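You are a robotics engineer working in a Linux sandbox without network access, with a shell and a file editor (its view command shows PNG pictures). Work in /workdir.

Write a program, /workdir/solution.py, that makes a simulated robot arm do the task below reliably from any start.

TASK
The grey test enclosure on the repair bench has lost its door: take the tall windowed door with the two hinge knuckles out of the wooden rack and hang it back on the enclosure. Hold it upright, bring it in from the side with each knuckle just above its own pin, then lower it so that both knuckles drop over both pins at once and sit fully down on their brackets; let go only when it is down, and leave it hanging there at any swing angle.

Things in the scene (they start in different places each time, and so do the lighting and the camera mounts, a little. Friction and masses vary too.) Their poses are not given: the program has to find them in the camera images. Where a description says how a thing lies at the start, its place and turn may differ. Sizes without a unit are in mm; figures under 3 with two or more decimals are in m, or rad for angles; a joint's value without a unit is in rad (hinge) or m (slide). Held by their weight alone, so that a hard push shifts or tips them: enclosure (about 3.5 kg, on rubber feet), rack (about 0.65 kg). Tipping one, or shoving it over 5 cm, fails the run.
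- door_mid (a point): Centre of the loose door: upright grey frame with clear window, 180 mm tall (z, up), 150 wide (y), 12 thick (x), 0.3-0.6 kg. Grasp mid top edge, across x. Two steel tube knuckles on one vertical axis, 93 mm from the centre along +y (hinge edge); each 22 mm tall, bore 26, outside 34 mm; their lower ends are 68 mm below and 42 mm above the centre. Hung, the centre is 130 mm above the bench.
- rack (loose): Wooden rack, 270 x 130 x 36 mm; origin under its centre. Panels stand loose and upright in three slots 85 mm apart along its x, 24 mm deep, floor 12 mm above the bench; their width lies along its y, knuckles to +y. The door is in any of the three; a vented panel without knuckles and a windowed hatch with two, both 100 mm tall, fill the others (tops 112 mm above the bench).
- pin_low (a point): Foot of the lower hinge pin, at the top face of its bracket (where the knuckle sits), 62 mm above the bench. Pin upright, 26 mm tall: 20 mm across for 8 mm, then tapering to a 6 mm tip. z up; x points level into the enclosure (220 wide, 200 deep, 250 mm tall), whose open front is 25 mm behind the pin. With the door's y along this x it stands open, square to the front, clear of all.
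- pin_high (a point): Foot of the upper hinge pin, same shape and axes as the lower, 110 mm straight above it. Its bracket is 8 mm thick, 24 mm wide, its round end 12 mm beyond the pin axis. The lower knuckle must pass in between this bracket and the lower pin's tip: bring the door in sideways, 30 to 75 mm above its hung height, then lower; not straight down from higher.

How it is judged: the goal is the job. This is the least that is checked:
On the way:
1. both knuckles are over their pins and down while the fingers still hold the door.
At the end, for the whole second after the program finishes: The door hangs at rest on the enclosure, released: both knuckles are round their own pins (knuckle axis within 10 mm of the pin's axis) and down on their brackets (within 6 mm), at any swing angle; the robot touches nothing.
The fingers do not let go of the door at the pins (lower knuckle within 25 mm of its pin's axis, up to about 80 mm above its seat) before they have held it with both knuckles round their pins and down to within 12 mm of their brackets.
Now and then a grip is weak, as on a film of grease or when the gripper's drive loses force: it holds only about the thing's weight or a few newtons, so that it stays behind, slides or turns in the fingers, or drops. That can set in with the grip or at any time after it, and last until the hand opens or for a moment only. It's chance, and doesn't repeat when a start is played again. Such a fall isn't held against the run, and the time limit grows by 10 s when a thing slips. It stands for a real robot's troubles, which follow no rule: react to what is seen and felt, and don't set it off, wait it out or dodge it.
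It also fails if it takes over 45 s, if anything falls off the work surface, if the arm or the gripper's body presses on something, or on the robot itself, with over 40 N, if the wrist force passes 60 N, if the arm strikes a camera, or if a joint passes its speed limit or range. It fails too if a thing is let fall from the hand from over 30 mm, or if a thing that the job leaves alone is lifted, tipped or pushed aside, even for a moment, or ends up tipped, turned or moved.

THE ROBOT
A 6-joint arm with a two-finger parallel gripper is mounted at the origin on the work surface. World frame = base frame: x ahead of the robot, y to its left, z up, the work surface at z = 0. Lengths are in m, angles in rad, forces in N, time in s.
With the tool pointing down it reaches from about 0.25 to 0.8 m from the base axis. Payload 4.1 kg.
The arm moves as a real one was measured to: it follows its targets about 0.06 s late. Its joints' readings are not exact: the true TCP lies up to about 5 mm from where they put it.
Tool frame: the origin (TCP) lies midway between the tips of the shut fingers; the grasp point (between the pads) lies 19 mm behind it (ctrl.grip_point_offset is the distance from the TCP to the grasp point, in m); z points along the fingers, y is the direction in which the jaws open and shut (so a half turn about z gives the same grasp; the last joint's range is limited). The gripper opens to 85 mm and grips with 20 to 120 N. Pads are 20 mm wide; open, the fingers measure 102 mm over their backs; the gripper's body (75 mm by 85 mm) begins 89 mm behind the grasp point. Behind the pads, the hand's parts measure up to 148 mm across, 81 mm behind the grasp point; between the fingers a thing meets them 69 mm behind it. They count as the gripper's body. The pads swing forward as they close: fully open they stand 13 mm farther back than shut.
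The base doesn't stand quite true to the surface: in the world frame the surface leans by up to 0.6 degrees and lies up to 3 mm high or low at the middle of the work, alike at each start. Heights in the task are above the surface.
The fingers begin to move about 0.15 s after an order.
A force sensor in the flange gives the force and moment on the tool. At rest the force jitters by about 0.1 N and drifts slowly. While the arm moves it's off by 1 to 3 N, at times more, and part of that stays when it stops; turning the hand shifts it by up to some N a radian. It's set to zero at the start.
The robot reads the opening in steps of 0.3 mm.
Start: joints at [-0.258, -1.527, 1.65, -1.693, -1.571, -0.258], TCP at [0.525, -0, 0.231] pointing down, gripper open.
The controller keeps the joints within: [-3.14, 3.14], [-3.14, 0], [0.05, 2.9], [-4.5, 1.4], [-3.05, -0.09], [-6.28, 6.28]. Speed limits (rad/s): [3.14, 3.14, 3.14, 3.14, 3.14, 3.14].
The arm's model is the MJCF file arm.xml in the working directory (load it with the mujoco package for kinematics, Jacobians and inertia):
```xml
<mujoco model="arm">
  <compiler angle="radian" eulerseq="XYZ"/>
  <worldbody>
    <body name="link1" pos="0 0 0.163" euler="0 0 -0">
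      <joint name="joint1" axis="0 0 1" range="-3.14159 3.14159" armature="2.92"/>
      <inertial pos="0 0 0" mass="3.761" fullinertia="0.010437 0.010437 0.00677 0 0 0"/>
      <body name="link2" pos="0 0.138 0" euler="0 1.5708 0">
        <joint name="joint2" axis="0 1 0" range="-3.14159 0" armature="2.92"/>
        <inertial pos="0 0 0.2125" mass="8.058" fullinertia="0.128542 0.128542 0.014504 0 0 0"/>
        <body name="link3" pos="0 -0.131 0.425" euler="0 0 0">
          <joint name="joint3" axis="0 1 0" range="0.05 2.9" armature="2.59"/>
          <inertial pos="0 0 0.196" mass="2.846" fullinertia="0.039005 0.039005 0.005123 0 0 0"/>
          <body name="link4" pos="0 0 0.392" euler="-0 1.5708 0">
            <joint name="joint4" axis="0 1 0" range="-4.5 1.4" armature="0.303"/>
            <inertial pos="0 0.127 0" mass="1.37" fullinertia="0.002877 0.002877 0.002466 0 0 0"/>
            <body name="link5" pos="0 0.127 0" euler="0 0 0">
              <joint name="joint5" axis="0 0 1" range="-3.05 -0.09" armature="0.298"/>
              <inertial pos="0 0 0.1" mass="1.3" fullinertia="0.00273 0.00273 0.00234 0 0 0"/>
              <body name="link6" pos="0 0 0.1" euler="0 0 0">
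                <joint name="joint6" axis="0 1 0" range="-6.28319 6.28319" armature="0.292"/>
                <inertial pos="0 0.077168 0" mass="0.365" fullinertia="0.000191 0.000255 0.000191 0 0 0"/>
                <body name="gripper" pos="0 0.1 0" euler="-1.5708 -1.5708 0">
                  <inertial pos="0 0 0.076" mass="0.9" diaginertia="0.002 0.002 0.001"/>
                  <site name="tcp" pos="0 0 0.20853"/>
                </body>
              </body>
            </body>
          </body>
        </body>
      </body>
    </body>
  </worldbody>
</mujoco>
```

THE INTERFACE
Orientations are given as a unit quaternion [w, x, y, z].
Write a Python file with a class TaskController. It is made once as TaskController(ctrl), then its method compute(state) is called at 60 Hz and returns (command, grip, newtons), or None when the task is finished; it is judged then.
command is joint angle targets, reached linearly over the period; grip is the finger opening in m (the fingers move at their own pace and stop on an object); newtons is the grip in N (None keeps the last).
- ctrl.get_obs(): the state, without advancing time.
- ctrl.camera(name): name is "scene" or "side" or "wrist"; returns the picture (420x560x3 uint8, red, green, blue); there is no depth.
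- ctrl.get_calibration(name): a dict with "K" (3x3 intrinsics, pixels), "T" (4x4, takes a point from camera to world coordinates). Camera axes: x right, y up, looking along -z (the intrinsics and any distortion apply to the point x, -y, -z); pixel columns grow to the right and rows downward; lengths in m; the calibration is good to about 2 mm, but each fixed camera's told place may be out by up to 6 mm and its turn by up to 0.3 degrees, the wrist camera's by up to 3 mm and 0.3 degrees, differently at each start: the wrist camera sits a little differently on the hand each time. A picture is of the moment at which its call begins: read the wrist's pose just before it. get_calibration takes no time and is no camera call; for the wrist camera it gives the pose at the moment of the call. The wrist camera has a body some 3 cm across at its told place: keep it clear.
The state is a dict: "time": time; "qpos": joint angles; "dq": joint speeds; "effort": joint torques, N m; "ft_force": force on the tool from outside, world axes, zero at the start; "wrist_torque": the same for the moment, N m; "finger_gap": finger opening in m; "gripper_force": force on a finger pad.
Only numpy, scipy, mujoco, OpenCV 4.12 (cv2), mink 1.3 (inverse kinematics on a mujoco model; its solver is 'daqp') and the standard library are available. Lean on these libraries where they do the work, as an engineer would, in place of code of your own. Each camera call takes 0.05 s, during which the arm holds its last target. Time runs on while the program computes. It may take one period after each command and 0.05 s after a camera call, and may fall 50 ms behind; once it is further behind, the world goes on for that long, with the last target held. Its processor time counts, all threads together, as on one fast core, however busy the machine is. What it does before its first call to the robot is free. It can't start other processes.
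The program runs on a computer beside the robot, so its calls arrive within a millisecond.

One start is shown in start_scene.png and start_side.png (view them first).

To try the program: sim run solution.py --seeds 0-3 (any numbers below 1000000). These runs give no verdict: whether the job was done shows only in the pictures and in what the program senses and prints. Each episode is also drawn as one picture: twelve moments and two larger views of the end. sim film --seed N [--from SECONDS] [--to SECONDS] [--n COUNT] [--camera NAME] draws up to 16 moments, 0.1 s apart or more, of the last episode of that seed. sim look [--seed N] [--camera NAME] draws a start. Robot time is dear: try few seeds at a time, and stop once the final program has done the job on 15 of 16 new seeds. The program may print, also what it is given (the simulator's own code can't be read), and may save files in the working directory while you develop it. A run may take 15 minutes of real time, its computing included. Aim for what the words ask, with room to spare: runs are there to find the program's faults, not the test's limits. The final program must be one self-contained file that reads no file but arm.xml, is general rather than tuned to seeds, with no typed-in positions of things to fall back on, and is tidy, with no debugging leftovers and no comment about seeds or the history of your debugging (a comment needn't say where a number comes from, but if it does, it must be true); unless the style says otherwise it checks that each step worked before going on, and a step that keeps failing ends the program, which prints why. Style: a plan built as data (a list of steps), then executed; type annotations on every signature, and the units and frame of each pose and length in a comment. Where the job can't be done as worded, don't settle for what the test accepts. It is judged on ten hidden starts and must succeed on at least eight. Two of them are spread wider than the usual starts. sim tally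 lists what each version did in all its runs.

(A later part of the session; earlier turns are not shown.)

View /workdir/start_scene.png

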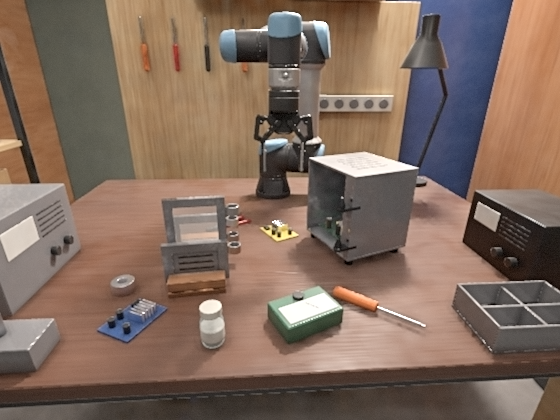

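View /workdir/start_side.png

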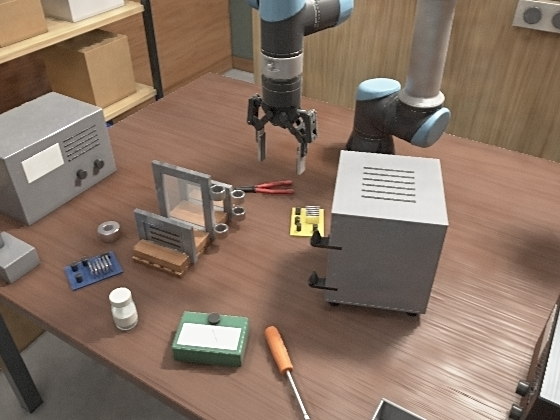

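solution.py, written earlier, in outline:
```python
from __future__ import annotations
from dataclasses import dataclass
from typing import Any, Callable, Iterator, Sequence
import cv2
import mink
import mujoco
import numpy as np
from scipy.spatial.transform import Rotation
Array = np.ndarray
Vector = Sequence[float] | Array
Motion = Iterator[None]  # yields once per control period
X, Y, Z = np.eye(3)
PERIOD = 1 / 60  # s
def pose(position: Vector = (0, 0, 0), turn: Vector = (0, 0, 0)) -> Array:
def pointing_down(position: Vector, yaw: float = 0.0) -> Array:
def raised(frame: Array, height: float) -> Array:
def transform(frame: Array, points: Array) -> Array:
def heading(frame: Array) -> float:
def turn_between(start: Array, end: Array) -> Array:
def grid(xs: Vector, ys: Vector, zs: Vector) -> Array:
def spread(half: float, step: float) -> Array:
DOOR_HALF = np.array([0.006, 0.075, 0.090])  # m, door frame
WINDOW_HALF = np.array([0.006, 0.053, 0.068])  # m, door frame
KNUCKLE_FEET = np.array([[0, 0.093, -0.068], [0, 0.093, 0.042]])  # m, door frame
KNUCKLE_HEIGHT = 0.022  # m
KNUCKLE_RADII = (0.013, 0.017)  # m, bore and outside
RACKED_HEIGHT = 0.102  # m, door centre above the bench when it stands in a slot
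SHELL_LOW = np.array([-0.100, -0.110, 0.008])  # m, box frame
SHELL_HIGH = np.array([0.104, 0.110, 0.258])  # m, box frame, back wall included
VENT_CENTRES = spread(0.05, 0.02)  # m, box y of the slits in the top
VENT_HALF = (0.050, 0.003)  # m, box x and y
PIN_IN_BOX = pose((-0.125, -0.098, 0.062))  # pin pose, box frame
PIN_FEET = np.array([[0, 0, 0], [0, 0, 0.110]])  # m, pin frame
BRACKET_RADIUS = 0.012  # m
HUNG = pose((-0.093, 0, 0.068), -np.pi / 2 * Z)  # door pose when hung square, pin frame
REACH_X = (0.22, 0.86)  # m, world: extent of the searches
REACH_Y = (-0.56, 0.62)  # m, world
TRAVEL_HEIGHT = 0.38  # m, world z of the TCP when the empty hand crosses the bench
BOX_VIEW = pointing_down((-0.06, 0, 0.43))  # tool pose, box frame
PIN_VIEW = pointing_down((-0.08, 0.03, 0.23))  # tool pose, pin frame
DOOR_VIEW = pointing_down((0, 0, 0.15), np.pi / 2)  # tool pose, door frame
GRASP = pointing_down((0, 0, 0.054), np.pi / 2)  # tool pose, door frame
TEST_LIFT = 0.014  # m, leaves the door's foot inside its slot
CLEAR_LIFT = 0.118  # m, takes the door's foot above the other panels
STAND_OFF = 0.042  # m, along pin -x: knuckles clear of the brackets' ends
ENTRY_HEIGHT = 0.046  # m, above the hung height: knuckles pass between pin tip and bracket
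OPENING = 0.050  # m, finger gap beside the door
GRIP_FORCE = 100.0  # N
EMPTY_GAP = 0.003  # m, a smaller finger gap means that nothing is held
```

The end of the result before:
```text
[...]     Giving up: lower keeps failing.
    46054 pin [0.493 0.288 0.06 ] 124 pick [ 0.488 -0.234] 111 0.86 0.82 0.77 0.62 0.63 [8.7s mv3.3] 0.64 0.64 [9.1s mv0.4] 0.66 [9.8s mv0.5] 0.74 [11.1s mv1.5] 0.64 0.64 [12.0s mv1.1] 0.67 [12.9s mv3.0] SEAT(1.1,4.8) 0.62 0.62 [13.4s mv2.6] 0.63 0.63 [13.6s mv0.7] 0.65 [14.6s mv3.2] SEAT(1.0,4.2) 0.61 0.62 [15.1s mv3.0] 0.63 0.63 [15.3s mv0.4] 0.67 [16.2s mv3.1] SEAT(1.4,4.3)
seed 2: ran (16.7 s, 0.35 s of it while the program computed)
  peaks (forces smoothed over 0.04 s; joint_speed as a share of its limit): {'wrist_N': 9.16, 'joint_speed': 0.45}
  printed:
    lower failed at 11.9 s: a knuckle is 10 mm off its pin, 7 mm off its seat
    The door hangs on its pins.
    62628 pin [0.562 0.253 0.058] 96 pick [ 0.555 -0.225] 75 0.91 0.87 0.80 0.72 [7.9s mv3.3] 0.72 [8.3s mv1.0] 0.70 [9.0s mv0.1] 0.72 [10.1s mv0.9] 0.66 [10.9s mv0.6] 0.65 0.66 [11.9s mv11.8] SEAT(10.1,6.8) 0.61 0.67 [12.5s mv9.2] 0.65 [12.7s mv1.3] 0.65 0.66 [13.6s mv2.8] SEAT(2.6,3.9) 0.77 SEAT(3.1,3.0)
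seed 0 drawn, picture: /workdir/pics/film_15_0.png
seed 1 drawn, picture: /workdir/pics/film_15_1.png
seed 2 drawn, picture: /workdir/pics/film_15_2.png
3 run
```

```bash
cd /workdir; cat > show.py <<'E'
import sys,pickle,cv2,numpy as np
from solution import *
np.set_printoptions(precision=3,suppress=True,linewidth=170)
L=pickle.load(open(f'd/r_{sys.argv[1]}.pkl','rb'));t0,t1=float(sys.argv[2]),float(sys.argv[3]);k=int(sys.argv[4]) if len(sys.argv)>4 else 4
cfg=mink.Configuration(mujoco.MjModel.from_xml_path('arm.xml'))
for st,T,o in L['log'][::k]:
    if t0<=st['time']<=t1:
        cfg.update(st['qpos']);A=cfg.get_transform_frame_to_world('tcp','site').as_matrix()
        print(f"{st['time']:.2f}",(T[:3,3]*1e3).round(1),((A-T)[:3,3]*1e3).round(1),st['ft_force'].round(1),(st['wrist_torque']@T[:3,:3]).round(2),round(st['finger_gap']*1e3,1),round(st['gripper_force']))
ims=[]
for s in L['shots']:
    if t0<=s['t']<=t1:
        v=View(s['im'],s);im=cv2.resize(s['im'][...,::-1],None,fx=2,fy=2,interpolation=cv2.INTER_CUBIC);held=False
        if s['fits']:
            m,T,sc=s['fits'][-1];held=len(m)==len(HELD_DOOR)
            for u in v.project(transform(T,v.facing(m,T)[:,:3])): cv2.circle(im,tuple(((u*2+.5)*16).astype(int).tolist()),16,(0,255,0),-1,cv2.LINE_AA,4)
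            print('fit',round(s['t'],2),(T[:3,3]*1e3).round(1),Rotation.from_matrix(T[:3,:3]).as_euler('ZYX',degrees=True).round(2),round(sc,2))
        im=im[:420,290:850].copy() if held else cv2.resize(im,(560,420),interpolation=cv2.INTER_AREA)
        cv2.putText(im,f"{s['t']:.2f}",(5,20),0,.7,(0,255,255),2);ims.append(im)
if ims:
    ims=ims[:12];ims+=[ims[0]*0]*(-len(ims)%3);cv2.imwrite('m.png',np.vstack([np.hstack(ims[i:i+3]) for i in range(0,len(ims),3)]))
E
python show.py 43354 10.9 13.2 4; python show.py 62628 8.8 16 5
```

View /workdir/m.png

View /workdir/pics/film_15_2.png

```text
10.90 [665.  184.5 276.1] [-3.1 -6.1 -1. ] [-3.7 -4.4 -6.1] [-0.15  0.2  -0.05] 7.9 99
10.97 [666.4 187.7 276.1] [-1.4 -2.3 -1. ] [-4.4 -4.1 -6. ] [-0.08  0.13 -0.05] 7.9 99
11.03 [666.6 188.2 276.1] [-0.4 -0.1 -0.9] [-5.1 -5.6 -5.8] [ 0.08  0.02 -0.06] 7.9 99
11.15 [666.6 188.2 274.4] [-0.1  0.1  0.8] [-6.1 -6.4 -5.6] [ 0.3  -0.12 -0.05] 7.9 99
11.22 [666.7 188.2 266. ] [0.1 0.1 6.6] [-6.7 -5.6 -4. ] [ 0.27 -0.12 -0.04] 7.9 99
11.28 [666.7 188.2 252.1] [ 0.2  0.  11.6] [-6.2 -6.  -3. ] [ 0.25 -0.13 -0.05] 7.9 99
11.35 [666.7 188.2 238.2] [ 0.  -0.  11.4] [-6.4 -5.9 -5.1] [ 0.25 -0.09 -0.03] 7.9 99
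11.42 [666.7 188.2 229.8] [-0.4 -0.   6.2] [-5.6 -7.5 -9.3] [ 0.26 -0.12 -0.05] 7.9 99
11.48 [666.7 188.2 228.1] [-0.7 -0.1  0.1] [-5.8 -5.8 -9.3] [ 0.28 -0.13 -0.05] 7.9 99
11.55 [666.  189.4 228.1] [ 0.1 -1.1 -1.3] [-5.1 -5.9 -5.7] [ 0.24 -0.21 -0.05] 7.9 99
11.62 [662.8 195.2 228.1] [ 2.5 -5.1 -0.9] [-4.9 -8.4 -5.1] [ 0.23 -0.63 -0.05] 7.9 99
11.68 [657.3 205.2 228.1] [ 4.5 -8.8 -0.9] [-4.2 -8.9 -4.4] [ 0.24 -0.54 -0.05] 7.9 99
11.75 [651.4 215.7 228.1] [ 4.8 -9.1 -0.8] [-5.1 -7.8 -5.4] [ 0.26 -0.16 -0.06] 7.9 99
11.82 [647.5 222.8 228.1] [ 3.1 -6.  -0.7] [-6.9 -5.3 -5.5] [ 0.25  0.25 -0.04] 7.9 99
11.88 [646.3 224.9 228.1] [ 0.7 -1.5 -0.5] [-6.6 -4.8 -6. ] [ 0.23  0.36 -0.05] 7.9 99
12.00 [646.3 225.  227.9] [-0.4  0.3 -0.4] [-4.8 -6.2 -5.7] [ 0.25 -0.14 -0.06] 7.9 99
12.07 [646.3 225.  225.7] [-0.2  0.1  1.3] [-4.6 -6.5 -5. ] [ 0.24 -0.14 -0.05] 7.9 99
12.13 [646.3 225.  220.6] [-0.1  0.   3.9] [-5.2 -6.1 -4.6] [ 0.25 -0.12 -0.05] 7.9 99
12.20 [646.4 224.9 213. ] [-0.1  0.   6. ] [-5.3 -6.3 -3.5] [ 0.25 -0.11 -0.05] 7.9 99
12.27 [646.4 224.9 204.3] [-0.1 -0.   6.9] [-6.4 -5.4 -5.3] [ 0.25 -0.1  -0.04] 7.9 99
12.33 [646.4 224.9 196.3] [-0.2 -0.   6.1] [-5.3 -5.2 -4.6] [ 0.25 -0.11 -0.05] 7.9 99
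12.40 [646.4 224.9 190.4] [-0.4 -0.1  4.1] [-6.6 -5.5 -7.1] [ 0.26 -0.11 -0.05] 7.9 99
12.47 [646.4 224.9 187.6] [-0.5 -0.1  1.4] [-5.8 -4.9 -6.3] [ 0.24 -0.11 -0.05] 7.9 99
12.53 [646.4 224.9 187.1] [-0.4 -0.1 -0.5] [-5.2 -5.1 -4.8] [ 0.19  0.1  -0.04] 7.9 99
12.60 [646.4 224.9 186.9] [-0.3 -0.  -0.5] [-5.1 -5.7 -3.1] [ 0.34  0.15 -0.09] 7.9 99
12.67 [646.4 224.9 185.8] [-0.2  0.   0.4] [-5.8 -6.5 -2.1] [ 0.37  0.04 -0.09] 7.9 99
12.73 [646.4 224.9 184.4] [-0.  -0.   0.9] [-5.2 -7.2  1.6] [ 0.28  0.04 -0.07] 7.9 100
12.80 [646.4 224.9 184.4] [ 0.1 -0.1  0.2] [-4.7 -7.1  4.5] [ 0.41  0.11 -0.09] 7.9 100
12.92 [646.4 224.9 185. ] [ 0.1 -0.  -0.2] [-5.  -6.9  3. ] [ 0.4   0.27 -0.08] 7.9 100
12.98 [646.5 224.9 189.8] [-0.2  0.1 -4.1] [-5.3 -4.8 -3.9] [ 0.06  0.62 -0.01] 7.9 99
13.05 [646.5 224.8 199.7] [-0.6 -0.1 -9.3] [-5.  -7.1 -8.1] [ 0.3  -0.31 -0.05] 7.9 99
13.12 [646.6 224.8 211.8] [ -0.6  -0.  -11.3] [-6.3 -5.5 -6.5] [ 0.26 -0.21 -0.05] 7.9 99
13.18 [646.7 224.7 221.7] [-0.3  0.  -9.1] [-5.7 -5.4 -4.4] [ 0.24 -0.07 -0.05] 7.9 99
fit 11.03 [666.6 188.7 221.4] [28.9  -0.05 -0.01] 0.8
fit 11.9 [646.8 225.  174.8] [28.9  -0.09  0.18] 0.69
fit 12.82 [646.1 226.1 132. ] [28.93  0.12  0.68] 0.7
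8.85 [ 554.6 -224.6  274. ] [ 0.2 -0.2 -4.3] [-0.7  1.2 -0.9] [-0.   -0.03 -0.01] 7.6 100
8.93 [ 554.6 -224.6  274.6] [ 0.1 -0.1  0. ] [ 0.4  1.3 -3.7] [ 0.02 -0.04 -0.02] 7.6 100
9.07 [ 554.6 -224.3  274.6] [-0.1 -0.2 -0.4] [ 0.1  0.7 -4.7] [ 0.01 -0.06 -0.02] 7.6 100
9.15 [ 555.  -219.1  274.6] [-0.4 -4.  -0.5] [ 0.3 -1.7 -4.8] [-0.05 -0.35 -0.  ] 7.6 100
9.23 [ 555.9 -203.9  274.8] [ -0.9 -11.2  -0.7] [ 0.3 -1.1 -4.9] [-0.09 -0.55 -0.01] 7.6 100
9.32 [ 557.6 -176.9  275.1] [ -1.4 -19.3  -0.9] [-0.6 -2.6 -4. ] [-0.09 -0.58 -0.01] 7.6 100
9.40 [ 560.  -138.9  275.6] [ -1.8 -26.5  -0.9] [-0.1 -0.8 -2.9] [-0.06 -0.51 -0.01] 7.6 100
9.48 [562.9 -92.9 276.1] [ -2.  -31.6  -0.9] [-0.7 -0.4 -5.2] [-0.03 -0.35 -0.01] 7.6 100
9.57 [566.  -43.1 276.6] [ -2.  -33.7  -0.8] [ 2.2 -0.5 -4.9] [-0.01 -0.14 -0.02] 7.6 100
9.65 [569.1   5.7 277.2] [ -2.  -32.5  -0.7] [ 1.7 -0.8 -3.3] [-0.02  0.09 -0.02] 7.6 100
9.73 [571.8  48.9 277.7] [ -1.8 -28.3  -0.6] [ 0.4  0.6 -5.1] [-0.02  0.29 -0.02] 7.6 100
9.82 [574.   82.7 278.1] [ -1.5 -21.6  -0.5] [-0.6  1.7 -6.1] [-0.05  0.46 -0.02] 7.6 100
9.90 [575.4 105.  278.3] [ -1.1 -13.6  -0.5] [-0.3  3.  -4.1] [-0.08  0.53 -0.  ] 7.6 100
9.98 [576.  115.8 278.5] [-0.7 -6.  -0.5] [-0.8  3.4 -3.5] [-0.08  0.49 -0.01] 7.6 100
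10.07 [576.2 118.2 278.5] [-0.3 -0.7 -0.4] [-0.6  2.4 -3.5] [-0.07  0.3  -0.01] 7.6 100
10.20 [576.2 118.2 276.8] [-0.1  0.2  1.2] [-0.6  0.6 -3.6] [ 0.02 -0.02 -0.02] 7.6 100
10.28 [576.2 118.2 265. ] [0.2 0.1 8.6] [-0.3  1.  -1.1] [-0.03 -0.02 -0.02] 7.6 100
10.37 [576.3 118.1 246.5] [ 0.2  0.  12.6] [-0.8  0.3 -2.4] [-0.03 -0.03 -0.01] 7.6 100
10.45 [576.3 118.1 232.7] [-0.3  0.   8.2] [-0.8  1.5 -5.8] [-0.   -0.04 -0.02] 7.6 100
10.53 [576.3 118.1 229.6] [-0.6  0.   0.6] [-0.7  1.5 -6.6] [-0.   -0.02 -0.02] 7.6 100
10.62 [576.  120.5 229.6] [-0.2 -2.1 -0.9] [-0.3  0.  -4. ] [-0.03 -0.23 -0.03] 7.6 100
10.70 [574.8 131.4 229.6] [ 0.7 -8.  -0.5] [ 0.7  0.3 -4. ] [-0.02 -0.42 -0.03] 7.6 100
10.78 [573.2 146.6 229.6] [  1.  -10.5  -0.5] [-0.7  0.2 -4. ] [ 0.   -0.13 -0.03] 7.6 100
10.87 [572.  157.4 229.6] [ 0.6 -6.8 -0.4] [-1.   2.2 -4.1] [ 0.    0.3  -0.01] 7.6 100
10.95 [571.7 159.9 229.6] [-0.1 -1.  -0.4] [-0.4  2.5 -4.1] [-0.    0.38 -0.02] 7.6 100
11.08 [571.7 159.8 228.6] [-0.2  0.2  0.5] [-0.3  0.4 -3.4] [-0.   -0.03 -0.01] 7.6 100
11.17 [571.7 159.8 223.5] [-0.1  0.1  3.5] [-0.8  1.4 -2.6] [-0.03 -0.02 -0.02] 7.6 100
11.25 [571.8 159.7 214.1] [0.  0.  6.3] [-1.5  1.4 -2.9] [-0.02 -0.02 -0.03] 7.6 100
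11.33 [571.8 159.7 203.4] [-0.1  0.   6.9] [-1.7  0.7 -4.4] [-0.02 -0.02 -0.02] 7.6 100
11.42 [571.8 159.6 194.8] [-0.3  0.   5.1] [ 0.2  1.6 -3.8] [-0.02 -0.03 -0.02] 7.6 100
11.50 [571.8 159.6 190.6] [-0.4 -0.   1.8] [-0.8  0.9 -5.2] [-0.   -0.02 -0.01] 7.6 100
11.58 [571.8 159.6 190. ] [-0.4 -0.  -0.4] [-0.3  1.3 -5.4] [ 0.01 -0.03 -0.03] 7.6 100
11.67 [571.8 159.6 189.4] [-0.3 -0.  -0.1] [-0.6  1.4 -3.9] [-0.01 -0.02 -0.03] 7.6 100
11.75 [571.8 159.6 187.4] [-0.2  0.   1.1] [-0.1  1.6 -3.2] [-0.01 -0.02 -0.02] 7.6 100
11.83 [571.8 159.6 184.4] [-0.   0.   1.9] [-0.2 -0.2  3.2] [ 0.05  0.24 -0.04] 7.6 100
11.92 [571.8 159.6 184.4] [ 0.3 -0.1  0.6] [-1.  -1.1 10.7] [ 0.27  0.17 -0.08] 7.6 102
12.05 [571.8 159.6 185.4] [ 0.3  0.1 -0.2] [-0.3 -0.   7.6] [ 0.16  0.53 -0.04] 7.6 101
12.13 [571.8 159.5 192.8] [-0.2  0.2 -5.5] [ 0.1  2.  -4.5] [-0.1   0.45 -0.01] 7.6 100
12.22 [571.9 159.3 206.6] [ -0.5  -0.  -10.3] [ 0.7  1.8 -5.7] [ 0.02  0.55 -0.01] 7.6 100
12.30 [571.9 159.1 221.1] [ -0.3   0.  -10.2] [-0.1  1.  -3.7] [ 0.    0.05 -0.03] 7.6 100
12.38 [572.  159.  230.1] [-0.   0.2 -5.7] [-1.1  1.8 -2.4] [-0.01  0.17 -0.02] 7.6 100
12.47 [572.  158.9 231.9] [ 0.1  0.2 -0.9] [-0.8  0.9 -2.9] [-0.01  0.21 -0.02] 7.6 100
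12.60 [571.9 159.3 231.9] [-0.1 -0.  -0.4] [-1.1  2.  -5.3] [ 0.02  0.26 -0.02] 7.6 100
12.73 [571.8 159.6 232. ] [-0.1 -0.3 -0.4] [-0.1  0.2 -4.1] [-0.01 -0.08 -0.01] 7.6 100
12.82 [571.8 159.6 230.4] [-0.1 -0.2  0.9] [-0.7  1.4 -3.3] [ 0.    0.06 -0.02] 7.6 100
12.90 [571.8 159.6 224.5] [-0.  -0.1  4.1] [-0.8  1.7 -2.9] [-0.01  0.04 -0.02] 7.6 100
12.98 [571.8 159.6 214.7] [-0.   0.   6.6] [-0.2  0.4 -3.2] [-0.01  0.05 -0.02] 7.6 100
13.07 [571.9 159.6 203.9] [-0.1  0.   6.9] [-0.2  1.5 -4.1] [-0.01  0.05 -0.01] 7.6 100
13.15 [571.9 159.5 195.4] [-0.3  0.   5. ] [ 0.1  1.1 -3.8] [-0.02  0.05 -0.02] 7.6 100
13.23 [571.9 159.5 191.3] [-0.4  0.1  1.8] [-0.7  2.7 -4.8] [-0.01  0.53 -0.02] 7.6 100
13.32 [571.9 159.5 190.8] [-0.4  0.1 -0.4] [-0.4  2.8 -4.1] [-0.01  0.52 -0.01] 7.6 100
13.40 [571.9 159.5 190.2] [-0.3  0.2 -0.1] [-0.8  2.2 -3. ] [ 0.06  0.54 -0.02] 7.6 100
13.48 [571.9 159.5 188.2] [-0.1  0.1  1.2] [-1.2  0.4  0.8] [ 0.14  0.18 -0.07] 7.6 100
13.57 [571.9 159.5 187. ] [0.2 0.  0.7] [-1.2  0.   5.2] [ 0.03  0.41 -0.04] 7.6 101
13.70 [571.9 159.5 187. ] [0.2 0.1 0.5] [-0.9  0.1  5.4] [ 0.18  0.58 -0.07] 7.6 101
13.78 [571.9 159.5 187. ] [0.2 0.1 0.5] [-0.6  0.3  5.2] [ 0.18  0.59 -0.06] 7.6 101
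13.87 [571.9 159.5 187. ] [0.1 0.1 0.3] [-0.1  1.6 -0.4] [-0.03  0.07 -0.02] 13.6 0
13.95 [571.9 159.5 187. ] [-0. -0.  0.] [-0.4  1.5 -0.1] [ 0.01  0.03 -0.02] 26.0 0
14.03 [571.9 159.5 187. ] [-0.  0.  0.] [-0.2  1.3 -0.3] [ 0.01  0.03 -0.02] 38.7 0
14.12 [571.9 159.5 187. ] [0. 0. 0.] [-0.4  1.5 -0.1] [-0.    0.04 -0.01] 49.5 0
14.20 [571.9 159.5 187. ] [-0. -0. -0.] [-0.4  1.4 -0.1] [ 0.    0.04 -0.03] 50.1 0
14.28 [571.9 159.5 187.2] [ 0.  -0.  -0.1] [-0.2  1.5 -0.1] [ 0.    0.04 -0.02] 50.1 0
14.37 [571.9 159.5 191.9] [-0.1 -0.  -3.8] [ 0.   1.2 -1.4] [ 0.    0.04 -0.01] 50.1 0
14.45 [571.9 159.5 205.9] [ -0.4  -0.  -10.5] [-0.6  1.3 -2.2] [ 0.02  0.05 -0.02] 50.1 0
14.53 [571.9 159.5 227.4] [ -0.3  -0.  -15.2] [-1.9  0.9 -3.2] [ 0.    0.05 -0.02] 50.1 0
14.62 [571.9 159.5 250.2] [ -0.   -0.  -15.4] [-1.2  2.1  0.2] [ 0.02  0.03 -0.02] 50.1 0
14.70 [571.9 159.5 267.7] [  0.2   0.  -11. ] [-0.   1.3  1.7] [ 0.03  0.03 -0.01] 50.1 0
14.78 [571.9 159.5 276. ] [ 0.3  0.  -4.4] [-1.5  1.5  1.7] [ 0.01  0.04 -0.01] 50.1 0
14.87 [571.9 159.5 277. ] [0.3 0.  0.1] [-0.4  1.1  0.7] [-0.    0.04 -0.01] 50.1 0
14.95 [571.9 159.5 277. ] [ 0.1 -0.   0.2] [-0.6  1.3 -0.3] [ 0.01  0.04 -0.01] 50.1 0
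15.03 [571.9 159.5 277. ] [ 0. -0.  0.] [-0.6  1.3 -0.1] [ 0.01  0.03 -0.02] 50.1 0
15.12 [571.9 159.5 277. ] [ 0. -0. -0.] [-0.9  1.6 -0.1] [ 0.    0.03 -0.03] 50.1 0
15.20 [571.9 159.5 277. ] [-0. -0.  0.] [-0.6  1.6 -0.2] [ 0.    0.04 -0.02] 50.1 0
15.28 [571.9 159.5 277. ] [ 0. -0. -0.] [-0.9  1.6 -0. ] [ 0.    0.04 -0.03] 50.1 0
fit 8.97 [ 555.1 -224.3  216.1] [-15.25  -0.19   0.11] 0.7
fit 10.08 [576.  118.5 220.5] [ 6.26 -0.02  0.01] 0.72
fit 10.95 [571.6 159.7 171.3] [6.33 0.09 0.06] 0.66
fit 11.93 [571.7 165.5 125.5] [ 6.14 -0.16  4.45] 0.66
fit 12.47 [572.5 156.8 171.2] [ 6.17 -0.11 -2.97] 0.67
fit 12.67 [571.6 159.8 172.8] [ 6.19 -0.01 -0.83] 0.65
fit 13.62 [571.9 162.  128.6] [ 6.27 -0.06  0.83] 0.66
fit 15.35 [573.2 158.  127.8] [ 6.29 -0.52  0.77] 0.77
```

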